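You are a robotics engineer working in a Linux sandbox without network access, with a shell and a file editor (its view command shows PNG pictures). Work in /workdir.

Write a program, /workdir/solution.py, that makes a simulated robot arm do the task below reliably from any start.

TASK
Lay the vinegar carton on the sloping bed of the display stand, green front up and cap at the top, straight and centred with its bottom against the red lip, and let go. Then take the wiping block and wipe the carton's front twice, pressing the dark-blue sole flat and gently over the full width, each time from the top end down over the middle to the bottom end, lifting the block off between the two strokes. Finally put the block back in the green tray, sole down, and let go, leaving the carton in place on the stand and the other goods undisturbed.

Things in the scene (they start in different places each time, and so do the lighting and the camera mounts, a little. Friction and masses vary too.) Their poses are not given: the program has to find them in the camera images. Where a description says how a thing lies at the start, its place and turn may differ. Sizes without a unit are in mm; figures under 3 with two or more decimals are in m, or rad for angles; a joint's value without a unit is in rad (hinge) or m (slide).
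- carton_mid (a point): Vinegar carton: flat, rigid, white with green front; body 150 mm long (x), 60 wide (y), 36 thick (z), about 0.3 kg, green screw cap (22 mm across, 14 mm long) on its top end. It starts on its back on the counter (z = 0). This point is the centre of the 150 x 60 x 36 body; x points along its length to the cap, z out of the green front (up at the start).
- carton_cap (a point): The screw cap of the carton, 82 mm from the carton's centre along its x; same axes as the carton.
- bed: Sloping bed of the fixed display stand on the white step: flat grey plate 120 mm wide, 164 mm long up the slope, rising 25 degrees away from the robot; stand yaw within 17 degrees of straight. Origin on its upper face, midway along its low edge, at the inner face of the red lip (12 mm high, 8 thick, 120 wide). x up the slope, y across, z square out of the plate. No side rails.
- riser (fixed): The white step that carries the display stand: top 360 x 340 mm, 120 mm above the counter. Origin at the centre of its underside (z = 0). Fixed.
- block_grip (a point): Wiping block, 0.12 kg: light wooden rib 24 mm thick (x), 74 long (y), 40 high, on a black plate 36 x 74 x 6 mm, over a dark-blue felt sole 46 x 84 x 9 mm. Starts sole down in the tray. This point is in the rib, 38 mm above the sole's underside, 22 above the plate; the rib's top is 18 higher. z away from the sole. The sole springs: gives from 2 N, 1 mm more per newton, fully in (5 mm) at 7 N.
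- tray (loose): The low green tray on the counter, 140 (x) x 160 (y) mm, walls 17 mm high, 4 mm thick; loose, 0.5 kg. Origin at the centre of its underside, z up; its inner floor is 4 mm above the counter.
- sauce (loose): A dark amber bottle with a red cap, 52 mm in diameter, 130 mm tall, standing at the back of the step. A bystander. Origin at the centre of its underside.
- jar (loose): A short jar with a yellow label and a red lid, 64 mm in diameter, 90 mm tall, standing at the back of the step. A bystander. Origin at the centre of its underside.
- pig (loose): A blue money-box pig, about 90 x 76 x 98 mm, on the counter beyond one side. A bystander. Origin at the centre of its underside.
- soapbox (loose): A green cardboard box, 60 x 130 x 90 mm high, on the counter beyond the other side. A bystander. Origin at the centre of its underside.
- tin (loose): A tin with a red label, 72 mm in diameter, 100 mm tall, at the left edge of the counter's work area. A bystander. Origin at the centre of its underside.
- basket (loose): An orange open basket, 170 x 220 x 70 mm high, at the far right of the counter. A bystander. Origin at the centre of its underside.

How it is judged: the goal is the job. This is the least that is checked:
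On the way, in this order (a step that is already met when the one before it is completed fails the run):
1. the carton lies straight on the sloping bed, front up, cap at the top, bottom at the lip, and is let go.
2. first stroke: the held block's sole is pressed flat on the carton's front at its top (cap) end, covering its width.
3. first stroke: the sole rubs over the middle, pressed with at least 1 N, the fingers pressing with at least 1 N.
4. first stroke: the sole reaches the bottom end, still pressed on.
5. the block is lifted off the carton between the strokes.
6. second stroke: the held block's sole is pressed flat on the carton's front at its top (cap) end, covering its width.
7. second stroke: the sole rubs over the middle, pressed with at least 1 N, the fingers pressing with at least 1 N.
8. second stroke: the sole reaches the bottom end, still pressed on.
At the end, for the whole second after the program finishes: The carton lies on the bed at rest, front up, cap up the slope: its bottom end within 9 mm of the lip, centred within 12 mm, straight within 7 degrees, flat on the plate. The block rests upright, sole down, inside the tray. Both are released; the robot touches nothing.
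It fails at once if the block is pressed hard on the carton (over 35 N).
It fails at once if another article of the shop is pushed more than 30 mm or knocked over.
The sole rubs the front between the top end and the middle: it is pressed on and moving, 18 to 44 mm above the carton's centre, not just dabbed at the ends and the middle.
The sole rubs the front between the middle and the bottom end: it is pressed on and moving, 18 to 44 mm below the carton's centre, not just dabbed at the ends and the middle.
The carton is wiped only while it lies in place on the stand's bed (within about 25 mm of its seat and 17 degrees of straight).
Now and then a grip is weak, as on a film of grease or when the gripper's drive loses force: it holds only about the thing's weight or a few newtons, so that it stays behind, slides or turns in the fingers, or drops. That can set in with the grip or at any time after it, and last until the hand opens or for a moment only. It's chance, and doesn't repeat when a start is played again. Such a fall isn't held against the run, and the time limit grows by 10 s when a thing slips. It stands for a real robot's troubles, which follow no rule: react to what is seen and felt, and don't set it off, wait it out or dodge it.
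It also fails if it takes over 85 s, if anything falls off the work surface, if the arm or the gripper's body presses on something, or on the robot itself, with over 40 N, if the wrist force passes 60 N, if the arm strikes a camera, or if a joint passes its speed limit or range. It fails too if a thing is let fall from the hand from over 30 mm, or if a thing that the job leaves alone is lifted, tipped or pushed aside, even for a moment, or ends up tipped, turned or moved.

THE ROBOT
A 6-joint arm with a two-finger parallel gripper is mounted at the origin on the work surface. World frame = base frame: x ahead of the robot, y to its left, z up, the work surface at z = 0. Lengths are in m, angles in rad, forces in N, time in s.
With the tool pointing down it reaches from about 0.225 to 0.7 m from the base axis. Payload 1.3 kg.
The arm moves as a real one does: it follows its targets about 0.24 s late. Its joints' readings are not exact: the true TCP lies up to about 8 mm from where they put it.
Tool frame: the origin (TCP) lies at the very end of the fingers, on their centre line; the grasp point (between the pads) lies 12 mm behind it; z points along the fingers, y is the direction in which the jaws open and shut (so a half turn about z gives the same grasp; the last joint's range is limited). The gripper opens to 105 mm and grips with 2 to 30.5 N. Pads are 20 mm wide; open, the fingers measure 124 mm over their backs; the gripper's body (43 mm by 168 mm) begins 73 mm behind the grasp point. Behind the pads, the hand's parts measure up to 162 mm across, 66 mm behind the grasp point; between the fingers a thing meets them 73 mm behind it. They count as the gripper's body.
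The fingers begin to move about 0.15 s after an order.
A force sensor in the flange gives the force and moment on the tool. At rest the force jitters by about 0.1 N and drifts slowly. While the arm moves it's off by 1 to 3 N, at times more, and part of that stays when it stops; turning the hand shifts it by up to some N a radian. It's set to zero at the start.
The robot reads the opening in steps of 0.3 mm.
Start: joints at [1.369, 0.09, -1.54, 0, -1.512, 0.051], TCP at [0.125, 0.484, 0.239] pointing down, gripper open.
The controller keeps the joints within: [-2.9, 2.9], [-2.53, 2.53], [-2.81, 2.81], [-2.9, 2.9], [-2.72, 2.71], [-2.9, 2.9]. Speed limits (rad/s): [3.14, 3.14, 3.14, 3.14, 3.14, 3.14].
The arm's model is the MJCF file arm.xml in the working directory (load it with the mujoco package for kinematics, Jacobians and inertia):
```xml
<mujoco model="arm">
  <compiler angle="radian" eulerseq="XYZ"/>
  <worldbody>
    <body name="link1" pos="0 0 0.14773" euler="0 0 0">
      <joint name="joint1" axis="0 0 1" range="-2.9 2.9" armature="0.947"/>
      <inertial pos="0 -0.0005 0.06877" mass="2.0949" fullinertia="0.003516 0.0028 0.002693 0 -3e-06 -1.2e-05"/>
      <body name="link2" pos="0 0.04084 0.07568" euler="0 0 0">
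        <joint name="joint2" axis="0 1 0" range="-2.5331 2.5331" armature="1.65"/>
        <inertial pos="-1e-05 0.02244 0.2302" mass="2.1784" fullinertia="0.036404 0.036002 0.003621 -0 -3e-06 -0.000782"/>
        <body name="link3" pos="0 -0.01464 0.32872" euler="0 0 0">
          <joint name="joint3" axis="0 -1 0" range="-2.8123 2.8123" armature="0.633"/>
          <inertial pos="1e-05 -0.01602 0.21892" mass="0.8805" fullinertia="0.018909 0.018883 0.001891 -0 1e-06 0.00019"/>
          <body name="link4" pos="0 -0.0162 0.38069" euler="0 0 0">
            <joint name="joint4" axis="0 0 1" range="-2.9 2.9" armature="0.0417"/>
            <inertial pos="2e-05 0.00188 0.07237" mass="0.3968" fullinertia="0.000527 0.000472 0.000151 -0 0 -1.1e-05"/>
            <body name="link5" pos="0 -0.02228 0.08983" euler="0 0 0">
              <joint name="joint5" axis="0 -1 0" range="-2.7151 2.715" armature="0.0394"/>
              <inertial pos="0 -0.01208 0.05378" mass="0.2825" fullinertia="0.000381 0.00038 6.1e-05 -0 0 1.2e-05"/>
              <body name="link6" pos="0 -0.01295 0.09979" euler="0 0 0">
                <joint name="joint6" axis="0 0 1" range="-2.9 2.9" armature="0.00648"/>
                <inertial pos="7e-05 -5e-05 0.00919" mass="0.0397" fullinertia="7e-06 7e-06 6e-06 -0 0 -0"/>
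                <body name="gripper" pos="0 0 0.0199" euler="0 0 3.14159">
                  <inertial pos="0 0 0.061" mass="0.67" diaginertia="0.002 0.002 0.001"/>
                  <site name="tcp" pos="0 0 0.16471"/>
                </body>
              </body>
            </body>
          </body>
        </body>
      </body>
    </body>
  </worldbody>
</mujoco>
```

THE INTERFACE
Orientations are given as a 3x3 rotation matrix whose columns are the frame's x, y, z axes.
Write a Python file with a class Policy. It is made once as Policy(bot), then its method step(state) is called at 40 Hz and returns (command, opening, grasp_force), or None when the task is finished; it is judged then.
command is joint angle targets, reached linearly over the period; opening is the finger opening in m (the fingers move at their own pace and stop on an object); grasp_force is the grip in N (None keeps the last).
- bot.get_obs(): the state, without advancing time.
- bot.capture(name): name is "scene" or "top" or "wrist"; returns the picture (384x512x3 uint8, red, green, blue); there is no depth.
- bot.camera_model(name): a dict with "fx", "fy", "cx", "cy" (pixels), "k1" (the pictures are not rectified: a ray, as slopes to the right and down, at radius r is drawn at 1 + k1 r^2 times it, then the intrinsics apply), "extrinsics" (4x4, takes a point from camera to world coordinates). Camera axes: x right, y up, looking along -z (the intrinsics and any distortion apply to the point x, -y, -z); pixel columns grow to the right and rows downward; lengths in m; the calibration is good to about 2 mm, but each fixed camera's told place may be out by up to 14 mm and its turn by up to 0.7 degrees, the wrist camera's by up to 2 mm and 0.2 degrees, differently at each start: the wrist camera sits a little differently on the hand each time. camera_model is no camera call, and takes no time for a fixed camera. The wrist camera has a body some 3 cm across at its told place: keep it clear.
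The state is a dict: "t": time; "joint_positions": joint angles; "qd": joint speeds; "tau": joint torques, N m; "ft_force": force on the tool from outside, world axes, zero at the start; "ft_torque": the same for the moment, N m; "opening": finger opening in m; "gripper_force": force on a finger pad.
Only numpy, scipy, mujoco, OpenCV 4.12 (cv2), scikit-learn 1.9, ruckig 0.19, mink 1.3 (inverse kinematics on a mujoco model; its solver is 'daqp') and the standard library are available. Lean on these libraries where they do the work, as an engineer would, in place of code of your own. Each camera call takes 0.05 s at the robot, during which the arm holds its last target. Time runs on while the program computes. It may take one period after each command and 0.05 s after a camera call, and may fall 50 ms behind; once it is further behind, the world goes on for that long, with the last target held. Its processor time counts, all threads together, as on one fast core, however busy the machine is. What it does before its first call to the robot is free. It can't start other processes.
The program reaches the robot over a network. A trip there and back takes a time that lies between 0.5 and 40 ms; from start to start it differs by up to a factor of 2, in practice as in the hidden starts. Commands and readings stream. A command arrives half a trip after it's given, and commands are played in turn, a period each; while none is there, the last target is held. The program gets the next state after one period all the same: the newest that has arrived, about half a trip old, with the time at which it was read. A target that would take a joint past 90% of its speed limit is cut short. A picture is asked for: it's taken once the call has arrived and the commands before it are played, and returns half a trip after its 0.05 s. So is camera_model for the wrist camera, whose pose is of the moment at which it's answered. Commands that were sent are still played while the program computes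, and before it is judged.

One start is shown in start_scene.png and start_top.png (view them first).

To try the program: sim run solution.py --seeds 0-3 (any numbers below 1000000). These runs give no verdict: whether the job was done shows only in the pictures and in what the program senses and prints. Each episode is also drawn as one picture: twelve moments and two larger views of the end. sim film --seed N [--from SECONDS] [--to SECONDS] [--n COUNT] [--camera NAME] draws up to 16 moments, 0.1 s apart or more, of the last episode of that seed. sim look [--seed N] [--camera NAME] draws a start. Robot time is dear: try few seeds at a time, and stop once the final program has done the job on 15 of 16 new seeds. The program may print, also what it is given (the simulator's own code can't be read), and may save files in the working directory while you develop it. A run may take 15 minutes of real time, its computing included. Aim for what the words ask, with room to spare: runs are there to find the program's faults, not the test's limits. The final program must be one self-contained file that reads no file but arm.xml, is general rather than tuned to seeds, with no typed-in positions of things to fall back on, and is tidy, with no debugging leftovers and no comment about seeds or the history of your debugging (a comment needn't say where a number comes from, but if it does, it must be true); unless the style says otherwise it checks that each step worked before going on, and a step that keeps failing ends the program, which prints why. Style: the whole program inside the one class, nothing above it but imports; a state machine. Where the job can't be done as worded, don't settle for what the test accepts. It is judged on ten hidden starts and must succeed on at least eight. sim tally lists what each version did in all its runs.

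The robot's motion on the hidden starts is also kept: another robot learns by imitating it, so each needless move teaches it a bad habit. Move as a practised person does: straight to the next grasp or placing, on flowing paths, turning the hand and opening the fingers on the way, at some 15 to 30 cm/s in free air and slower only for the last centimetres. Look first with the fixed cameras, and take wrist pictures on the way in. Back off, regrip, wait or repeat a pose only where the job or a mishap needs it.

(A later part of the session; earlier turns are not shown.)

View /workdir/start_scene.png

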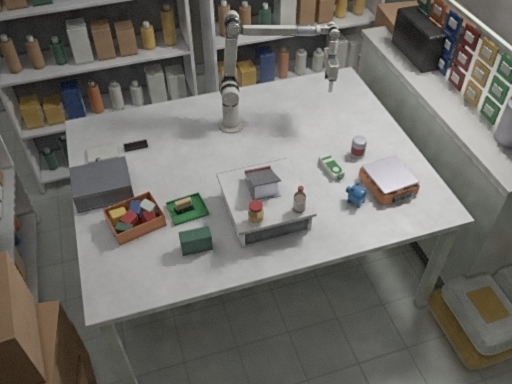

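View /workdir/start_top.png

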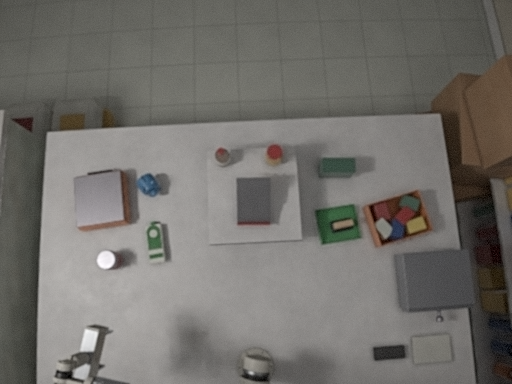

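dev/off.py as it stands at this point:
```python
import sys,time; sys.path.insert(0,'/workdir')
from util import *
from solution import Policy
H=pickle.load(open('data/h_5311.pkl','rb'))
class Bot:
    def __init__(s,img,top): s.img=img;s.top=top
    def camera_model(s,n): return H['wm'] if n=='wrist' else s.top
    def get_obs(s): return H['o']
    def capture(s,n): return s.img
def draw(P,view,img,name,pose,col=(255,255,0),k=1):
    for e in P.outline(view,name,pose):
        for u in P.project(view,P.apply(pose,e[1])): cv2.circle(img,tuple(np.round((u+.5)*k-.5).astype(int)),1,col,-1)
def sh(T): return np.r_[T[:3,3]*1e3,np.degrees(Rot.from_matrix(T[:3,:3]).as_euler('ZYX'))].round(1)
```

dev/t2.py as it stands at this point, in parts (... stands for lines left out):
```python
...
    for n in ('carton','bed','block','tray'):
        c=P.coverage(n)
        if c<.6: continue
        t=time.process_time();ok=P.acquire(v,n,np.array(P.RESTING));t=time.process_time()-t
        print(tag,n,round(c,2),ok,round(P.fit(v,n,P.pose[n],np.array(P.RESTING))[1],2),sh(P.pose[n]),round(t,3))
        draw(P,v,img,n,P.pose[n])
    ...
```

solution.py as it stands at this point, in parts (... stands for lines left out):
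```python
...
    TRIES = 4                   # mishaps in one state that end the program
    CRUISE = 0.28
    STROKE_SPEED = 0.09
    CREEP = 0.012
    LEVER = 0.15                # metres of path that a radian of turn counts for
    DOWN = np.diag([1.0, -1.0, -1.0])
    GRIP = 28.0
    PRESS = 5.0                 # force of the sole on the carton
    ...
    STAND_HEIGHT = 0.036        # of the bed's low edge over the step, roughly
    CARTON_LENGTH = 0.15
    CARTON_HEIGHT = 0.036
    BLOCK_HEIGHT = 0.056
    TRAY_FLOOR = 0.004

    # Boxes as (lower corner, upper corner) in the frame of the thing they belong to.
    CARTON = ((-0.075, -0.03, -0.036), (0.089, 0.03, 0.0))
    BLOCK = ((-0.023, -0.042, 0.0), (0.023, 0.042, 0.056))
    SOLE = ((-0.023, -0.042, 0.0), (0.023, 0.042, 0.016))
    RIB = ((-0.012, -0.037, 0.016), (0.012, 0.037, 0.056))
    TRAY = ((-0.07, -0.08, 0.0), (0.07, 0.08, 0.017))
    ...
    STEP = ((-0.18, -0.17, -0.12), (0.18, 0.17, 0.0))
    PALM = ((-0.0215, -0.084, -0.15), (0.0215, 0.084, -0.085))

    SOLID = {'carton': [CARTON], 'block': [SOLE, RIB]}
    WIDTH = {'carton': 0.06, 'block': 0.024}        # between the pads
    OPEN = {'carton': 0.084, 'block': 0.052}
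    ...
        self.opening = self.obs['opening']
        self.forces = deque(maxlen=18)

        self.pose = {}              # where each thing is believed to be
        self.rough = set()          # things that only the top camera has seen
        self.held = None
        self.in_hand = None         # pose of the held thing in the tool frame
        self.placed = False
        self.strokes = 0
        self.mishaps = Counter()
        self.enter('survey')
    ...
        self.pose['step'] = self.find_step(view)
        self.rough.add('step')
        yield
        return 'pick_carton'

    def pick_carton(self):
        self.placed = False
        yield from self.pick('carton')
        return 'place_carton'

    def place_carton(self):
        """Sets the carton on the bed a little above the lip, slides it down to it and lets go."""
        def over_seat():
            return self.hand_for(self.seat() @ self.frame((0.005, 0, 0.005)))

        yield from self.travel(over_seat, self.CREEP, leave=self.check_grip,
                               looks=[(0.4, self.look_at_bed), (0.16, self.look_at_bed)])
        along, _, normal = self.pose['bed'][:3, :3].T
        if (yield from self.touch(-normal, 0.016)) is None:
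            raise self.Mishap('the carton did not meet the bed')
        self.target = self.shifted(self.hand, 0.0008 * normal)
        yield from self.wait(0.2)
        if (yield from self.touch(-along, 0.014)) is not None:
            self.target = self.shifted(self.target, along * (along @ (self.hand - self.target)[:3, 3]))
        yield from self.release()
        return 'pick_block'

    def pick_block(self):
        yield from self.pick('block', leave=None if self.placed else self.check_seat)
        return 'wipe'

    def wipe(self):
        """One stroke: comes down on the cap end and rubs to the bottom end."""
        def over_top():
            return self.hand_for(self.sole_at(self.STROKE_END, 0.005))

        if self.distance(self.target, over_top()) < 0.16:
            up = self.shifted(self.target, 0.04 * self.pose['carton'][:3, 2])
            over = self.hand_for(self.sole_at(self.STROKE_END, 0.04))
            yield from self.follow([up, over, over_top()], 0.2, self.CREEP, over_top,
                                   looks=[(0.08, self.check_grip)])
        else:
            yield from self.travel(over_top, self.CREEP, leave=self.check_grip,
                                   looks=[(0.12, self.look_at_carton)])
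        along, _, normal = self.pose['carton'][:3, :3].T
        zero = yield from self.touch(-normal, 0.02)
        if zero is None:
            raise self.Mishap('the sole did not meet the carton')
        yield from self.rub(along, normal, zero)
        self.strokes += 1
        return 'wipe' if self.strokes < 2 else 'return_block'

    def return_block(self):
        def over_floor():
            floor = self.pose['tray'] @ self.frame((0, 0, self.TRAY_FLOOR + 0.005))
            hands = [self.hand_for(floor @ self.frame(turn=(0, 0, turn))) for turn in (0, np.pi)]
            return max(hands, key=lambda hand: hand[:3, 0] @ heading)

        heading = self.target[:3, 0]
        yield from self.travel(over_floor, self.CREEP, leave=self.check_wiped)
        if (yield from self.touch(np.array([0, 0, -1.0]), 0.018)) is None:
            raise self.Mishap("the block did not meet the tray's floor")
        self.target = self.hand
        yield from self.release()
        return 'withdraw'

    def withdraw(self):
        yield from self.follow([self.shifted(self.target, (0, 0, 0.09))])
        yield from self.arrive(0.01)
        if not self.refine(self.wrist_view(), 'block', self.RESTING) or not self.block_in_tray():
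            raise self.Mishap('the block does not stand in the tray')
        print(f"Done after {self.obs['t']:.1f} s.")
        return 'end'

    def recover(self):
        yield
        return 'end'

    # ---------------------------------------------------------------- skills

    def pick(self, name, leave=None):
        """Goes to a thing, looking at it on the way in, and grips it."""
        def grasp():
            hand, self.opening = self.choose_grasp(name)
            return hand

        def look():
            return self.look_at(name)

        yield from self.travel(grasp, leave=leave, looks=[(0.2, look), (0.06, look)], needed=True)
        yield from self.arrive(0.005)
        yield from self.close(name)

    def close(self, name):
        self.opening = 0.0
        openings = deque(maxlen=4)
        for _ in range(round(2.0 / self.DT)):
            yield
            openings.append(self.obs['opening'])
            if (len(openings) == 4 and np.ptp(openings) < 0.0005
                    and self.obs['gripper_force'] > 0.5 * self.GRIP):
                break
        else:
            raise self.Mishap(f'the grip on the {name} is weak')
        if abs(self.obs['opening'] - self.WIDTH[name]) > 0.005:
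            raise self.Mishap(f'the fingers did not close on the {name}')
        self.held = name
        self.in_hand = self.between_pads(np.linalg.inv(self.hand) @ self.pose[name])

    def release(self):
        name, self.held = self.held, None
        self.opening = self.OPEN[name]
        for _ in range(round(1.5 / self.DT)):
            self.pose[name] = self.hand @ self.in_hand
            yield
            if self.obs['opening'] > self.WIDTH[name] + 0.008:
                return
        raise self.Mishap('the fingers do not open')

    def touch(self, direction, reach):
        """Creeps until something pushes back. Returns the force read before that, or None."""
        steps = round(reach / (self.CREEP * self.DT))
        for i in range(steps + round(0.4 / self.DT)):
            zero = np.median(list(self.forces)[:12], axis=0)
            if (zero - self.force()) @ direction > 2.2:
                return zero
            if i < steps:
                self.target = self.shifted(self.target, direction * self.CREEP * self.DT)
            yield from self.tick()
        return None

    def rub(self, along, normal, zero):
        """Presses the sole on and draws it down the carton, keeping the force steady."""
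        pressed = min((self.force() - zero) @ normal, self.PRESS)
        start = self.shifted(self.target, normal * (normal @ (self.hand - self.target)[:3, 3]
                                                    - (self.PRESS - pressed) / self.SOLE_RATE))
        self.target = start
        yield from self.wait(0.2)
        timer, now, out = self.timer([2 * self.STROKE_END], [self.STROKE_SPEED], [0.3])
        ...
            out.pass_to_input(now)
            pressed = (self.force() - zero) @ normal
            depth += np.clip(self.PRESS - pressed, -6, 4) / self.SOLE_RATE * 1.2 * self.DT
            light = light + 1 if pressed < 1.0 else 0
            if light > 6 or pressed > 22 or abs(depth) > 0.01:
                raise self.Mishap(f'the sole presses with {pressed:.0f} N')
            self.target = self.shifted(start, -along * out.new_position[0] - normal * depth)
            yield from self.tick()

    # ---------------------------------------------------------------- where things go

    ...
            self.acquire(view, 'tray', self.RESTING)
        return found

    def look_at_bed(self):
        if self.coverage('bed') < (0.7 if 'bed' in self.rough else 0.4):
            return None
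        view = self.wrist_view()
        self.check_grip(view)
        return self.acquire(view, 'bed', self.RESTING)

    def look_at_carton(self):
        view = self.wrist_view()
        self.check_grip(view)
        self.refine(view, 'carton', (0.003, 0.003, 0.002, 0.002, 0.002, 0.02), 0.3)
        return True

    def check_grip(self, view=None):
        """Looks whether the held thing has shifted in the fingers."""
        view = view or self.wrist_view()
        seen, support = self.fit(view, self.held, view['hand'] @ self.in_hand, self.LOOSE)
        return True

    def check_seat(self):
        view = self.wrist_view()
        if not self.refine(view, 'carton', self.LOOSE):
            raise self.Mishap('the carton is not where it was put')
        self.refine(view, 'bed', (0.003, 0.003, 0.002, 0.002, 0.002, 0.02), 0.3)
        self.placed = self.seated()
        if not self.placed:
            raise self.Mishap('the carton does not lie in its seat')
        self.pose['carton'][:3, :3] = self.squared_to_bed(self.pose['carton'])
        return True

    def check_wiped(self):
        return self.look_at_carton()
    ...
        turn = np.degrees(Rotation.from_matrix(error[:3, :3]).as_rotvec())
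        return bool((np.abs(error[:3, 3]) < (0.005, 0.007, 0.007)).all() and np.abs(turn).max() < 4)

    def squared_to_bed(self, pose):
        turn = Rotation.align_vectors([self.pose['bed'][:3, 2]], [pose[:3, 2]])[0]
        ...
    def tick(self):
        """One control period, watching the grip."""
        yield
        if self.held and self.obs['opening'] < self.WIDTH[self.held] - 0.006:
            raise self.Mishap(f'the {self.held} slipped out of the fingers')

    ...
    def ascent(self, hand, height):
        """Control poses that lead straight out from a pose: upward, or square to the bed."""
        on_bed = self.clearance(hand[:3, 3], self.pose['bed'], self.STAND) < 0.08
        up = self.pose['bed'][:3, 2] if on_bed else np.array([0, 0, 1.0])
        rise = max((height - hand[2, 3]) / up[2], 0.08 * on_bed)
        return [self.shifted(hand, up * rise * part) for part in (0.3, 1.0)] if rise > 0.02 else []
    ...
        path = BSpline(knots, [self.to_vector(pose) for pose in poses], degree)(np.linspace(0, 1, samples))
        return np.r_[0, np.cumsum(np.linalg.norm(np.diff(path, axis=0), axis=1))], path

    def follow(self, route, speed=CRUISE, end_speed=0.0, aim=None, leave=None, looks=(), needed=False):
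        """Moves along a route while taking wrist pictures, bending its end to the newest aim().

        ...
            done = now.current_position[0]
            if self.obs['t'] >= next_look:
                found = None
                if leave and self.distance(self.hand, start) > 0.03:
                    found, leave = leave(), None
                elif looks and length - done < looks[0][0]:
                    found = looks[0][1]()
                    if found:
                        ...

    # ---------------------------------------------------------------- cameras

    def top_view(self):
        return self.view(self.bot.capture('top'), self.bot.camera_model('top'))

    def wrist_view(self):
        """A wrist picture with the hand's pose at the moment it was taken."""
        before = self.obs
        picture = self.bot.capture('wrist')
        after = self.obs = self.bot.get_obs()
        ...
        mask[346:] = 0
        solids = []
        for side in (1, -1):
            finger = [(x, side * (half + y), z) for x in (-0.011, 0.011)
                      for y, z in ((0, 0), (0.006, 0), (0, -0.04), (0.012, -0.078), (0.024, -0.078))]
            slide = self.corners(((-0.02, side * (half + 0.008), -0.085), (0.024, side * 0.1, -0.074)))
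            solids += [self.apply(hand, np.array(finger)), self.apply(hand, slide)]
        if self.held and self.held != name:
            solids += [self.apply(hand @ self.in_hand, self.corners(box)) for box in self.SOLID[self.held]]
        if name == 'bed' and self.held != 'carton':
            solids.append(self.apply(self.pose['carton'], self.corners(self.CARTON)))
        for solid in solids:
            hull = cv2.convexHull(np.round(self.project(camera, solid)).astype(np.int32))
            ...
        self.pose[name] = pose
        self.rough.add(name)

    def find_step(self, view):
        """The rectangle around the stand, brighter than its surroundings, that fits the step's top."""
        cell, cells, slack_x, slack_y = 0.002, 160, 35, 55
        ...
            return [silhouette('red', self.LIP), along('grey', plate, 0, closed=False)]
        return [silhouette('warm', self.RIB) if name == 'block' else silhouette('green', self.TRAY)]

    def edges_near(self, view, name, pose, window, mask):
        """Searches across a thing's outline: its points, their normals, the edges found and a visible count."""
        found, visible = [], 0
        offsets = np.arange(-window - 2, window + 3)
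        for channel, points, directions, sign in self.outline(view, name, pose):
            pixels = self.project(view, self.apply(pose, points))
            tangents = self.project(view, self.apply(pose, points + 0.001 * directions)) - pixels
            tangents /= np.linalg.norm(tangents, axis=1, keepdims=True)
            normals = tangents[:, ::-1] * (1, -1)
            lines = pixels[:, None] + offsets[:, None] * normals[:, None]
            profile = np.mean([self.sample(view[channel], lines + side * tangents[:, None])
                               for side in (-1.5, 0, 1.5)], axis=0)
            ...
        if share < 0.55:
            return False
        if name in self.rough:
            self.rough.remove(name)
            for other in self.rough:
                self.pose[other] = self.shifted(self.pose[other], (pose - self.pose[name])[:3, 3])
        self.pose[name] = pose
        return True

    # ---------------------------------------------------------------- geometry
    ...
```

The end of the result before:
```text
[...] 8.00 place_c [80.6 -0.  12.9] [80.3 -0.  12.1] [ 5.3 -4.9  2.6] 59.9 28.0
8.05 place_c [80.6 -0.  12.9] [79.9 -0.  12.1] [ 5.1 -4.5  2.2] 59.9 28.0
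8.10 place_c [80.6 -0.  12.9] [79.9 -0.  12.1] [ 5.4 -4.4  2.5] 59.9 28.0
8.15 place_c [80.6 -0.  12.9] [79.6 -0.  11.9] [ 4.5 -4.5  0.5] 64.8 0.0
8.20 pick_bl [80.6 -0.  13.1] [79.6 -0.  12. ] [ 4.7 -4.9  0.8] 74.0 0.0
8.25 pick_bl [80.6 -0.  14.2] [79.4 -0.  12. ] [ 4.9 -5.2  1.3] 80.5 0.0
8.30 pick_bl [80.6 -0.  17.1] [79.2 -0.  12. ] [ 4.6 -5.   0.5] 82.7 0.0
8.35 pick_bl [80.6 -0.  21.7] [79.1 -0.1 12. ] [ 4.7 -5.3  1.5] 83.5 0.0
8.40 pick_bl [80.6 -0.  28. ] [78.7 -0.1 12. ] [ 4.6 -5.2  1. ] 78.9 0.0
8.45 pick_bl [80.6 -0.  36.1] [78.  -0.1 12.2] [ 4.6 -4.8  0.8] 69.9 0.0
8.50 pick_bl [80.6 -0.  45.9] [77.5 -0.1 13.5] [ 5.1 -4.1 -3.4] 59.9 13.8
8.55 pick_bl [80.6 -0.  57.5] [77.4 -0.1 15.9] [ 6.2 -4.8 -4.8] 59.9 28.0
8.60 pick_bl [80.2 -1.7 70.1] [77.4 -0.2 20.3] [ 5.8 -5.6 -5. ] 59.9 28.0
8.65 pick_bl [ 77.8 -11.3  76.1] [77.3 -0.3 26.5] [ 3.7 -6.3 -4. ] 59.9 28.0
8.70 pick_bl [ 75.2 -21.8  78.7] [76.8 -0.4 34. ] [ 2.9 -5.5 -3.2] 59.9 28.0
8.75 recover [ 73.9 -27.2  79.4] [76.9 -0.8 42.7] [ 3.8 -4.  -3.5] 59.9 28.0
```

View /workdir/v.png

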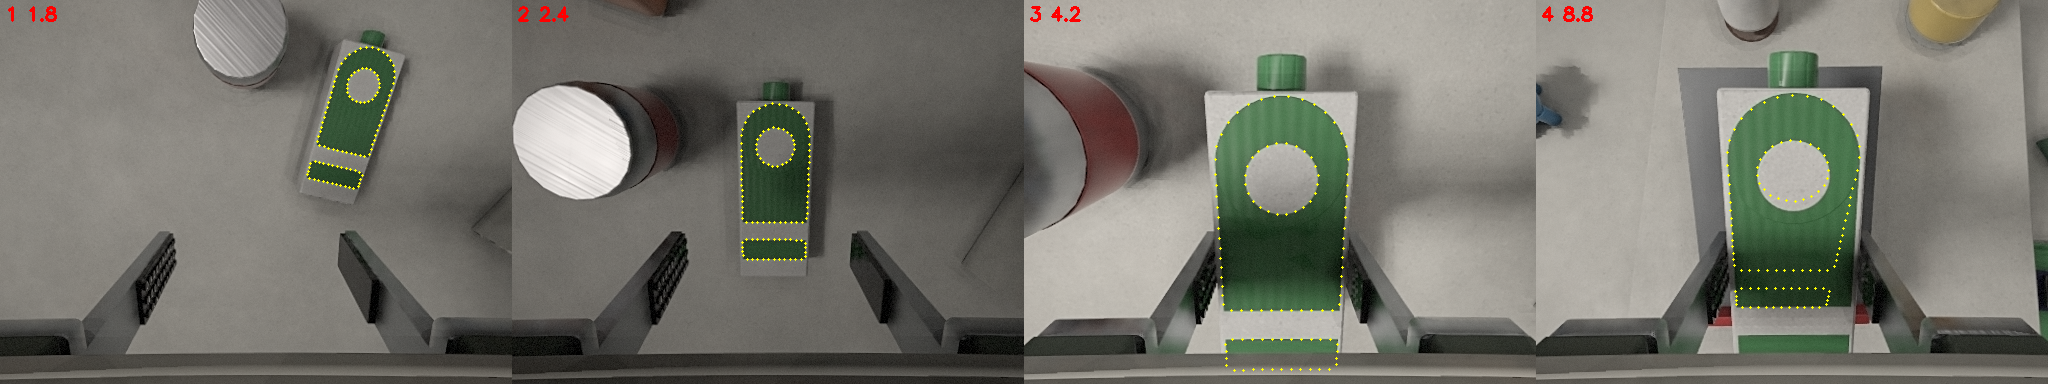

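```bash
cd /workdir; cat > dev/cov.py <<'E'
from off import *
d=pickle.load(open('data/r_%s.pkl'%sys.argv[1],'rb'));P=Policy(Bot(*H['top']));ims=[]
for l in [l for l in d['L'] if l['st']=='place_carton'][16:110:5]:
    P.obs=l;P.hand=l['hand'];P.pose=l['pose'];P.held='carton';P.in_hand=l['ih']
    print('%.2f'%l['t'],sh(l['hand']),round(P.coverage('bed'),2))
    c=P.wrist_at(P.hand);im=np.dstack([P.clear_pixels(c,'bed')*100]*3);draw(P,c,im,'bed',P.pose['bed']);ims.append(im[::1,::1])
cv2.imwrite('v.png',np.vstack([np.hstack(ims[i:i+4]) for i in (3,7,11)]));print(sh(P.pose['bed']))
E
python dev/cov.py 481+344
```

View /workdir/v.png

```text
3.89 [466.6 338.4  21.1  21.2   0.6 179.8] 0.0
4.02 [465.1 337.3  35.2  21.2   0.9 179.8] 0.0
4.22 [467.8 339.5  82.6  21.2   0.5 179.9] 0.0
4.35 [468.  339.6 105.8  21.2   0.4 179.9] 0.0
4.47 [467.3 338.3 131.   21.1   0.3 179.9] 0.0
4.60 [470.5 327.6 159.2  20.5  -0.8 179.9] 0.0
4.72 [476.4 307.2 184.9  19.3  -2.8 179.8] 0.0
4.85 [481.1 279.7 202.8  17.8  -4.6 179.5] 0.0
4.97 [486.8 249.8 216.9  16.2  -6.9 179.4] 0.04
5.10 [492.8 218.6 228.4  14.5  -9.2 179.2] 0.23
5.22 [498.9 186.6 238.   12.7 -11.7 179.2] 0.45
5.35 [505.2 154.4 246.4  10.9 -14.2 179.3] 0.54
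5.47 [512.1 121.5 253.9   9.2 -16.7 179.3] 0.54
5.60 [519.4  89.  260.1   7.3 -19.2 179.5] 0.44
5.72 [527.9  57.2 263.6   5.5 -21.7 179.7] 0.3
5.85 [537.6  33.7 259.4   4.1 -23.7 179.9] 0.21
5.97 [ 546.9   23.5  247.8    3.4  -24.7 -180. ] 0.22
6.10 [ 554.3   19.8  233.     3.2  -25.  -180. ] 0.39
6.22 [ 559.7   18.1  221.4    3.1  -25.  -180. ] 0.37
[501.7  12.5 155.9   3.  -25.   -0. ]
```

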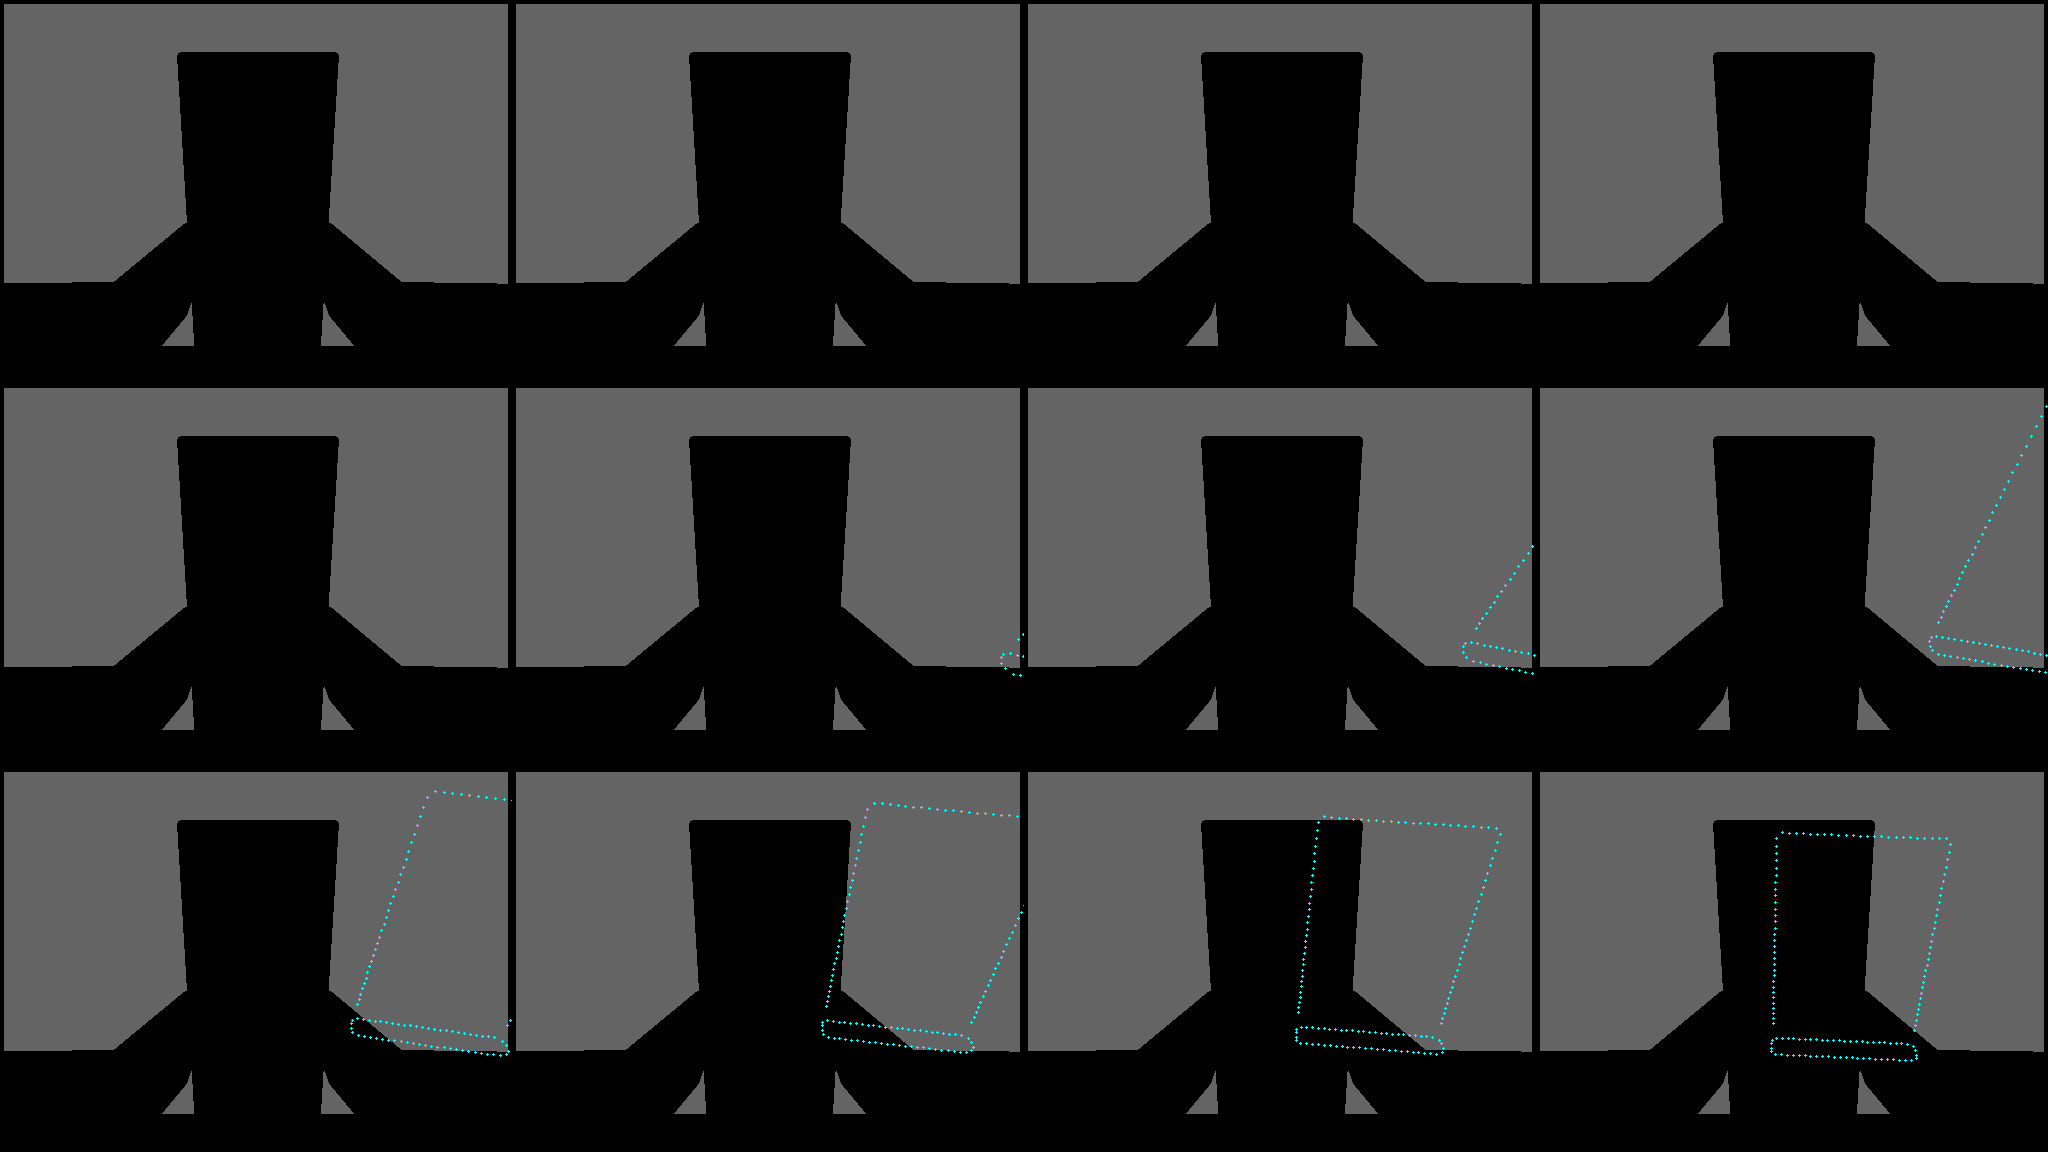

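```bash
cd /workdir; cat > dev/edit.py <<'E'
import re
def load(): return open('/workdir/solution.py').read()
def save(s): open('/workdir/solution.py','w').write(s)
def rep(s,a,b):
    assert s.count(a)==1,(s.count(a),a); return s.replace(a,b)
def meth(s,name,new):
    m=re.search(r'    def %s\(.*?(?=\n    (?:def |@|# ---)|\Z)'%name,s,re.S); assert m,name
    return s[:m.start()]+(new.strip('\n')+'\n' if new else '')+s[m.end()+(0 if new else 1):]
E
cat > dev/e1.py <<'E'
from edit import *
s=load()
s=rep(s,"    CARTON = ((-0.075, -0.03, -0.036), (0.089, 0.03, 0.0))\n    BLOCK = ((-0.023, -0.042, 0.0), (0.023, 0.042, 0.056))\n",
"    CARTON = ((-0.075, -0.03, -0.036), (0.075, 0.03, 0.0))\n    CAP = ((0.075, -0.011, -0.029), (0.089, 0.011, -0.007))\n")
s=rep(s,"'carton': [CARTON], 'block'","'carton': [CARTON, CAP], 'block'")
s=rep(s,"    BLOCK_HEIGHT = 0.056\n","")
s=rep(s,"    LOOSE = (","    SETTLED = (0.005, 0.005, 0.003, 0.002, 0.002, 0.04)\n    LOOSE = (")
s=rep(s,"        self.placed = False\n        self.strokes = 0","        self.missing = None         # the thing to look for after a mishap\n        self.placed = False\n        self.strokes = 0")
s=rep(s,"        self.pose = {} ","        self.top_error = np.zeros(3)\n        self.bed_coverage = 0.0\n\n        self.pose = {} ")
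s=meth(s,'pick_carton','''
    def pick_carton(self):
        self.placed, self.strokes = False, 0
        yield from self.pick('carton')
        return 'place_carton'
''')
s=meth(s,'place_carton','''
    def place_carton(self):
        """Sets the carton on the bed a little above the lip, slides it down to it and lets go."""
        def over_seat():
            return self.hand_for(self.seat() @ self.frame((0.005, 0, 0.004)))

        self.bed_coverage = 0.0
        yield from self.travel(over_seat, lowest=0.3, leave=self.check_lift,
                               looks=[(0.5, self.first_look_at_bed), (0.02, self.look_at_bed)])
        if 'bed' in self.rough:
            raise self.Mishap('the wrist camera has not found the bed')
        along, _, normal = self.pose['bed'][:3, :3].T
        zero = yield from self.touch(-normal, 0.016)
        self.target = self.shifted(self.hand, 0.0012 * normal)
        for _ in range(round(0.013 / (self.SLIDE * self.DT))):
            self.target = self.shifted(self.target, -along * self.SLIDE * self.DT)
            yield from self.tick()
            push = self.force() - zero
            if push @ along > 4 + 0.7 * max(push @ normal, 0):
                break
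        self.target = self.shifted(self.hand, -0.001 * along)
        yield from self.release()
        self.placed = True
        return 'pick_block'
''')
s=rep(s,"    CREEP = 0.012\n","    CREEP = 0.012\n    SLIDE = 0.018\n")
s=meth(s,'pick_block','''
    def pick_block(self):
        yield from self.pick('block', leave=self.check_seat if self.missing == 'carton' else None)
        return self.next_job()
''')
s=meth(s,'wipe','''
    def wipe(self):
        """One stroke: comes down on the cap end and rubs to the bottom end."""
        def over_top():
            return self.hand_for(self.sole_at(self.STROKE_END, 0.004))

        if self.distance(self.target, over_top()) < 0.14:
            up = self.shifted(self.target, 0.035 * self.pose['carton'][:3, 2])
            over = self.hand_for(self.sole_at(self.STROKE_END, 0.035))
            yield from self.follow([up, over, over_top()], 0.2, over_top, leave=self.check_lift)
        else:
            yield from self.travel(over_top, leave=self.check_lift, looks=[(0.07, self.look_at_seat)])
        along, _, normal = self.pose['carton'][:3, :3].T
        zero = yield from self.touch(-normal, 0.02)
        yield from self.rub(along, normal, zero)
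        self.strokes += 1
        return self.next_job()
''')
s=meth(s,'return_block','''
    def return_block(self):
        def over_floor():
            floor = self.pose['tray'] @ self.frame((0, 0, self.TRAY_FLOOR + 0.004))
            hands = [self.hand_for(floor @ self.frame(turn=(0, 0, turn))) for turn in (0, np.pi)]
            return max(hands, key=lambda hand: hand[:3, 0] @ heading)

        def leave():
            view = self.wrist_view()
            self.check_lift(view)
            self.look_at_seat(view)

        heading = self.target[:3, 0]
        yield from self.travel(over_floor, leave=leave if self.placed else None,
                               looks=[(0.1, self.look_at_tray)])
        yield from self.touch(-self.UP, 0.018)
        self.target = self.hand
        yield from self.release()
        return 'withdraw'
''')
s=rep(s,"    DOWN = np","    UP = np.array([0.0, 0.0, 1.0])\n    DOWN = np")
s=meth(s,'withdraw','''
    def withdraw(self):
        yield from self.follow([self.shifted(self.target, 0.09 * self.UP)])
        yield from self.arrive(0.015)
        if not self.refine(self.wrist_view(), 'block', self.LOOSE) or not self.block_in_tray():
            raise self.Mishap('the block does not stand in the tray')
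        self.missing = None if self.placed else 'carton'
        return 'search' if self.missing else self.next_job()
''')
s=meth(s,'recover','''
    def recover(self):
        """Gets the hand free: a thing still in it is set down where it was lifted from."""
        if 'step' not in self.pose:
            return 'survey'
        if self.gripping():
            if self.held == 'block' and not self.placed:
                return 'return_block'
            return 'set_down'
        self.held = None
        self.opening = max(self.OPEN.values()) if self.missing == 'carton' else self.OPEN['block']
        for _ in range(round(0.6 / self.DT)):
            yield
        return 'search'

    def set_down(self):
        rest = self.pose[self.held]
        self.missing = self.held
        over = self.hand_for(self.shifted(rest, 0.003 * rest[:3, 2]))
        if self.distance(self.hand, over) > 0.12:
            yield from self.travel(lambda: over)
        else:
            yield from self.follow([over], 0.1)
        try:
            yield from self.touch(-rest[:3, 2], 0.01)
            self.target = self.hand
        except self.Mishap:
            self.target = self.hand_for(rest)   # the thing slid in the fingers or already lay there
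        yield from self.release()
        return 'search'

    def search(self):
        """Looks for the missing thing: from here, from above, then with the top camera."""
        name = self.missing
        yield from self.arrive(0.005)
        if self.acquire(self.wrist_view(), name, self.LOOSE, 0.02, 0.75):
            return self.next_job()
        here = self.hand[:2, 3]
        for radius, camera in ((0.5, self.wrist_view), (0.28, self.top_view)):
            lookout = self.frame((*here * radius / np.linalg.norm(here), 0.34),
                                 (0, 0, np.arctan2(here[1], here[0])))
            lookout[:3, :3] = lookout[:3, :3] @ self.DOWN
            yield from self.travel(lambda: lookout)
            yield from self.arrive(0.01)
            if self.locate(camera(), name, here):
                return self.next_job()
        print(f'Giving up: the {name} does not lie right side up anywhere in view.')
        return 'end'

    def next_job(self):
        if self.held:
            return 'wipe' if self.placed and self.strokes < 2 else 'return_block'
        if self.missing == 'carton':
            self.placed, self.missing = self.seated(), None
        if not self.placed and self.block_in_tray():
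            return 'pick_carton'
        if self.strokes < 2 or not self.block_in_tray():
            return 'pick_block'
        if self.distance(self.hand, self.pose['block']) < 0.09:
            return 'withdraw'
        print(f"Done after {self.obs['t']:.1f} s.")
        return 'end'
''')
s=meth(s,'pick','''
    def pick(self, name, leave=None):
        """Goes to a thing, looking at it on the way in, and grips it."""
        def grasp():
            return self.choose_grasp(name)[0]

        def set_fingers():
            self.opening = self.choose_grasp(name)[1]

        def come_away():
            if leave:
                leave()
            self.missing = name
            set_fingers()

        def look():
            found = self.look_at(name)
            set_fingers()
            return found

        offset = np.linalg.inv(grasp()) @ self.target
        if not leave:
            self.missing = name
        if np.hypot(*offset[:2, 3]) < 0.015 and np.trace(offset[:3, :3]) > 2.9:
            set_fingers()
            yield from self.follow([grasp()], 0.15)
        else:
            yield from self.travel(grasp, leave=come_away, looks=[(0.2, look), (0.06, look)], needed=True)
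        yield from self.arrive(0.006)
        yield from self.close(name)
''')
s=meth(s,'close','''
    def close(self, name):
        self.opening = 0.0
        openings = deque(maxlen=3)
        for _ in range(round(1.2 / self.DT)):
            yield
            openings.append(self.obs['opening'])
            if len(openings) == 3 and np.ptp(openings) < 0.0005 and not self.grip_weak():
                break
        else:
            raise self.Mishap(f'the grip on the {name} is weak')
        if abs(self.obs['opening'] - self.WIDTH[name]) > 0.005:
            raise self.Mishap(f'the fingers did not close on the {name}')
        self.held = name
        self.in_hand = self.between_pads(np.linalg.inv(self.hand) @ self.pose[name])
''')
s=rep(s,"Returns the force read before that, or None.","Returns the force read before that.")
s=rep(s,"""            yield from self.tick()
        return None
""","""            yield from self.tick()
        raise self.Mishap(f'the {self.held} met nothing where it was to be set down')
""")
s=rep(s,"""            light = light + 1 if""","""            self.pose['block'] = self.hand @ self.in_hand
            light = light + 1 if""")
s=rep(s,"""            if light > 6 or pressed > 22 or abs(depth) > 0.01:
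""","""            if light > 8 or pressed > 22 or abs(depth) > 0.01:
""")
s=meth(s,'look_at','''
    def gripping(self):
        return self.held is not None and self.obs['opening'] > self.WIDTH[self.held] - 0.006

    def grip_weak(self):
        return self.obs['gripper_force'] < 0.5 * self.GRIP

    def look_at(self, name):
        if self.coverage(name) < 0.7:
            return None
        view = self.wrist_view()
        spread = self.RESTING if self.pose[name][2, 2] > 0.999 else self.LOOSE
        found = self.acquire(view, name, spread, 0.044 if name in self.rough else 0)
        if found and name == 'block' and 'tray' in self.rough:
            self.acquire(view, 'tray', self.RESTING, 0.016)
        return found

    def first_look_at_bed(self):
        """Waits for the moment at which the carried carton hides the least of the bed."""
        before, self.bed_coverage = self.bed_coverage, self.coverage('bed')
        if self.bed_coverage < 0.3 or before < self.bed_coverage < 0.85:
            return None
        return self.look_at_bed()
''')
s=meth(s,'look_at_bed','''
    def look_at_bed(self):
        view = self.wrist_view()
        self.check_grip(view)
        if 'bed' in self.rough:
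            return self.acquire(view, 'bed', self.RESTING, 0.018)
        self.refine(view, 'bed', self.SETTLED)
        return True

    def look_at_tray(self):
        view = self.wrist_view()
        self.check_grip(view)
        self.acquire(view, 'tray', self.RESTING, 0.02)
        return True
''')
s=meth(s,'look_at_carton','''
    def look_at_seat(self, view=None):
        """With the block in hand: measures the carton again and sees that it has stayed in place."""
        if view is None:
            view = self.wrist_view()
            self.check_grip(view)
        self.refine(view, 'bed', self.SETTLED)
        self.placed = self.refine(view, 'carton', self.SETTLED) and self.seated(1.5)
        if not self.placed:
            raise self.Mishap('the carton has left its seat')
        return True
''')
s=meth(s,'check_grip','''
    def check_grip(self, view):
        """Measures the held thing in the fingers. Returns how far it has shifted in them."""
        name, hand = self.held, view['hand']
        pivot = self.frame((0, 0, -0.012))
        fits = []
        for drop, turn in ((0, 0), (0.01, 0), (0, 0.25), (0, -0.25), (0, 0.5), (0, -0.5)):
            slip = pivot @ self.frame((0, 0, drop), (0, turn, 0)) @ np.linalg.inv(pivot)
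            fits.append(self.fit(view, name, hand @ slip @ self.in_hand, self.in_fingers))
            if fits[-1][1] > 0.8:
                break
        pose, support = max(fits, key=lambda fit: fit[1])
        if support < 0.6:
            return np.inf
        before, self.in_hand = self.in_hand, np.linalg.inv(hand) @ pose
        corners = self.corners(self.SOLID[name][0])
        return np.linalg.norm(self.apply(before, corners) - self.apply(self.in_hand, corners), axis=1).max()

    def check_lift(self, view=None):
        if self.check_grip(view or self.wrist_view()) > 0.01 or self.grip_weak():
            raise self.Mishap(f'the {self.held} slips in the fingers')
'''.replace('self.in_fingers','self.GRIPPED'))
s=rep(s,"    LOOSE = (","    GRIPPED = (0.004, 0.004, 0.004, 0.04, 0.04, 0.04)\n    LOOSE = (")
s=meth(s,'check_seat','''
    def check_seat(self):
        view = self.wrist_view()
        found = self.refine(view, 'carton', self.LOOSE)
        self.refine(view, 'bed', self.SETTLED)
        self.placed = found and self.seated()
        if not self.placed:
            raise self.Mishap('the carton does not lie in its seat')
''')
s=meth(s,'check_wiped','')
s=meth(s,'seated','''
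    def seated(self, slack=1.0):
        error = np.linalg.inv(self.seat()) @ self.pose['carton']
        turn = np.degrees(Rotation.from_matrix(error[:3, :3]).as_rotvec())
        return bool((np.abs(error[:3, 3]) < slack * np.array([0.005, 0.007, 0.007])).all()
                    and np.abs(turn).max() < slack * 3.5)
''')
s=meth(s,'squared_to_bed','')
s=rep(s,"if self.held and self.obs['opening'] < self.WIDTH[self.held] - 0.006:","if self.held and not self.gripping():")
s=meth(s,'travel','''
    def travel(self, aim, lowest=0.2, **watching):
        """Goes up, across and down to aim() in one curve, as low as the step and the stand allow."""
        start, goal = self.target, aim()
        points = self.hand_points(max(self.opening, self.obs['opening']))
        if self.held:
            points = np.vstack([points, self.apply(self.in_hand, self.edge_points(self.SOLID[self.held][0]))])
        obstacles = [(self.pose['step'], self.STEP), (self.pose['bed'], self.STAND)]
        if self.placed:
            obstacles.append((self.pose['carton'], self.CARTON))
        for height in np.arange(lowest, 0.39, 0.02):
            route = [*self.ascent(start, height), *self.ascent(goal, height)[::-1], goal]
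            arc, path = self.curve([start, *route], 40)
            swept = self.apply(self.from_vector(path), points)
            gaps = np.min([self.clearance(swept, *obstacle).min(axis=1) for obstacle in obstacles], axis=0)
            near_ends = np.minimum(gaps[0] + 0.15 * np.maximum(arc - 0.1, 0),
                                   gaps[-1] + 0.15 * np.maximum(arc[-1] - arc - 0.1, 0))
            if (gaps > np.minimum(0.03, near_ends - 0.004)).all():
                break
        yield from self.follow(route, self.CRUISE, aim, **watching)
''')
s=rep(s,"else np.array([0, 0, 1.0])","else self.UP")
s=rep(s,"speed=CRUISE, end_speed=0.0, aim","speed=CRUISE, aim")
s=rep(s,"""                    found, leave = leave(), None
                elif looks and""","""                    leave()
                    found, leave = True, None
                elif looks and not leave and""")
s=rep(s,"self.distance(self.hand, start) > 0.03","self.distance(self.hand, start) > 0.025")
s=meth(s,'top_view','''
    def top_view(self):
        camera = self.bot.camera_model('top')
        camera = dict(camera, extrinsics=self.shifted(camera['extrinsics'], self.top_error))
        return self.view(self.bot.capture('top'), camera)
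''')
s=rep(s,"""            finger = [(x, side * (half + y), z) for x in (-0.011, 0.011)
                      for y, z in ((0, 0), (0.006, 0), (0, -0.04), (0.012, -0.078), (0.024, -0.078))]
            slide = self.corners(((-0.02, side * (half + 0.008), -0.085), (0.024, side * 0.1, -0.074)))
""","""            finger = [(x, side * (half + y), z) for x in (-0.01, 0.01)
                      for y, z in ((0, 0), (0.005, 0), (0, -0.04), (0.006, -0.07), (0.013, -0.07))]
            slide = self.corners(((-0.02, side * (half + 0.008), -0.085), (0.016, side * 0.1, -0.078)))
""")
s=rep(s,"solids.append(self.apply(self.pose['carton'], self.corners(self.CARTON)))","solids += [self.apply(self.pose['carton'], self.corners(box)) for box in self.SOLID['carton']]")
s=rep(s,"    def find_step(self, view):",'''    def locate(self, view, name, near):
        """Finds a fallen thing on whichever surface it has come to rest."""
        by_wrist = 'hand' in view
        surfaces = [(self.frame((*near, 0)), (0.22, 0.3)),
                    (self.pose['step'], (0.18, 0.17)),
                    (self.pose['bed'] @ self.frame((0.08, 0, 0)), (0.08, 0.06))]
        if name == 'block' and self.placed:
            surfaces.append((self.pose['carton'], (0.08, 0.04)))
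        height = self.frame((0, 0, self.CARTON_HEIGHT if name == 'carton' else 0))
        finds = []
        for surface, reach in surfaces:
            pose, _ = self.match(view, name, surface @ height, reach, np.radians(np.arange(0, 360, 8)), 0.005)
            pose, score = self.match(view, name, pose, (0.008, 0.008), np.radians(np.arange(-6, 7, 2)), 0.002)
            if by_wrist:
                pose, support = self.fit(view, name, pose, self.LOOSE)
                score = (score + 2 * support) / 3
            finds.append((score, pose))
        score, pose = max(finds, key=lambda find: find[0])
        if score < 0.7:
            return False
        self.pose[name] = pose
        if not by_wrist:
            self.rough.add(name)
        return True

    def find_step(self, view):''')
s=meth(s,'acquire','''
    def slide(self, view, name, guess, reach):
        """Shifts a pose sideways to where most of its visible outline falls on edges."""
        steps = np.arange(-reach, reach + 0.001, 0.002)
        shifts = np.array(list(product(steps, steps)))
        mask, scores = self.clear_pixels(view, name), 0
        for channel, points, directions, sign in self.outline(view, name, guess):
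            pixels, _, normals = self.image_edges(view, guess, points, directions)
            rates = [(self.project(view, self.apply(guess, points) + 0.01 * axis) - pixels) / 0.01
                     for axis in np.eye(3)[:2]]
            moved = pixels + np.tensordot(shifts, rates, 1)
            step = self.sample(view[channel], moved + 2 * normals) - self.sample(view[channel], moved - 2 * normals)
            step = step * sign if sign else np.abs(step)
            scores = scores + (np.tanh(step / 0.2) * self.sample(mask, moved)).sum(axis=1)
        return self.shifted(guess, (*shifts[np.argmax(scores)], 0))

    def acquire(self, view, name, spread, reach, support=0.55):
        """Finds a thing within reach of its believed pose; the top camera's error is corrected for all."""
        guess = self.slide(view, name, self.pose[name], reach) if reach else self.pose[name]
        pose, share = self.fit(view, name, guess, spread)
        if share < support:
            return False
        if name in self.rough:
            self.rough.remove(name)
            error = (pose - self.pose[name])[:3, 3]
            self.top_error += error
            for other in self.rough:
                self.pose[other] = self.shifted(self.pose[other], error)
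        self.pose[name] = pose
        return True
''')
s=rep(s,"""            pixels = self.project(view, self.apply(pose, points))
            tangents = self.project(view, self.apply(pose, points + 0.001 * directions)) - pixels
            tangents /= np.linalg.norm(tangents, axis=1, keepdims=True)
            normals = tangents[:, ::-1] * (1, -1)
""","""            pixels, tangents, normals = self.image_edges(view, pose, points, directions)
""")
s=rep(s,"    def edges_near(",'''    def image_edges(self, view, pose, points, directions):
        """Where edge points fall in the picture, and the edges' directions and left normals there."""
        pixels = self.project(view, self.apply(pose, points))
        tangents = self.project(view, self.apply(pose, points + 0.001 * directions)) - pixels
        tangents /= np.linalg.norm(tangents, axis=1, keepdims=True) + 1e-9
        return pixels, tangents, tangents[:, ::-1] * (1, -1)

    def edges_near(''')
s=rep(s,"""            self.rough.remove(name)
            error""","""            self.rough -= {name, 'step'}
            error""") if 0 else s
s=rep(s,"""            for other in self.rough:
                self.pose[other] = self.shifted(self.pose[other], error)
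""","""            for other in self.rough:
                self.pose[other] = self.shifted(self.pose[other], error)
            self.rough.discard('step')
""")
save(s)
E
python dev/e1.py && sed -i 's/np.array(P.RESTING));t=/P.RESTING,.044*(n in P.rough));t=/' dev/t2.py && python dev/t2.py && python dev/cov.py 481+344 | tail -12; python dev/t2.py >/dev/null
```

View /workdir/v.png

```text
carton [538.5 345.6  36.   16.5   0.    0. ]
tray [ 508.5 -273.6    0.   168.     0.     0. ]
block [ 488.9 -269.5    4.   165.     0.     0. ]
bed [566.4 -43.5 156.   12.  -25.   -0. ]
step [663.3  -4.5 120.    0.    0.    0. ]
c0 carton 0.82 True 1.0 [553.  327.9  34.6  15.2  -0.    0. ] 0.017
c1_m carton 0.78 True 1.0 [553.8 328.   33.2  15.2  -0.    0. ] 0.008
c1_m carton 1.0 True 1.0 [553.3 328.1  33.7  15.3  -0.    0. ] 0.009
c1 carton 1.0 True 1.0 [550.3 328.2  36.4  15.3  -0.    0. ] 0.009
c2 carton 1.0 True 1.0 [550.  328.4  32.8  15.3  -0.    0. ] 0.008
b_m carton 1.0 True 1.0 [550.8 330.4  32.4  15.4  -0.    0. ] 0.008
b_m carton 0.92 True 1.0 [551.9 332.8  32.9  15.5  -0.    0. ] 0.009
b_m carton 1.0 True 1.0 [554.1 332.1  34.   15.9  -0.    0. ] 0.009
b_m bed 0.99 True 0.94 [581.1 -63.2 156.9  10.4 -25.1  -0.2] 0.02
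b bed 0.96 True 0.97 [581.9 -62.5 156.5  10.8 -25.2  -0.2] 0.008
t0_m block 1.0 True 1.0 [ 502.1 -302.9    3.3  163.6   -0.     0. ] 0.011
t0_m tray 1.0 True 0.91 [ 520.2 -303.6   -3.8  169.4    0.    -0. ] 0.046
t0 block 1.0 True 1.0 [ 503.5 -302.4    1.5  163.4   -0.     0. ] 0.018
t0 tray 1.0 True 0.95 [ 521.7 -301.5   -2.5  168.5    0.    -0.1] 0.032
t1_m block 1.0 True 1.0 [ 503.8 -302.9   -0.2  163.3   -0.     0. ] 0.022
t1_m tray 1.0 True 0.96 [ 521.8 -301.5   -1.8  168.6    0.1   -0.1] 0.023
t1 block 1.0 True 1.0 [ 504.1 -304.     0.7  163.2   -0.    -0. ] 0.006
t1 tray 0.94 True 0.96 [ 518.8 -301.6   -1.4  168.4    0.1   -0.1] 0.012
4.97 [486.8 249.8 216.9  16.2  -6.9 179.4] 0.06
5.10 [492.8 218.6 228.4  14.5  -9.2 179.2] 0.27
5.22 [498.9 186.6 238.   12.7 -11.7 179.2] 0.49
5.35 [505.2 154.4 246.4  10.9 -14.2 179.3] 0.63
5.47 [512.1 121.5 253.9   9.2 -16.7 179.3] 0.61
5.60 [519.4  89.  260.1   7.3 -19.2 179.5] 0.55
5.72 [527.9  57.2 263.6   5.5 -21.7 179.7] 0.36
5.85 [537.6  33.7 259.4   4.1 -23.7 179.9] 0.31
5.97 [ 546.9   23.5  247.8    3.4  -24.7 -180. ] 0.33
6.10 [ 554.3   19.8  233.     3.2  -25.  -180. ] 0.49
6.22 [ 559.7   18.1  221.4    3.1  -25.  -180. ] 0.46
[501.7  12.5 155.9   3.  -25.   -0. ]
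```

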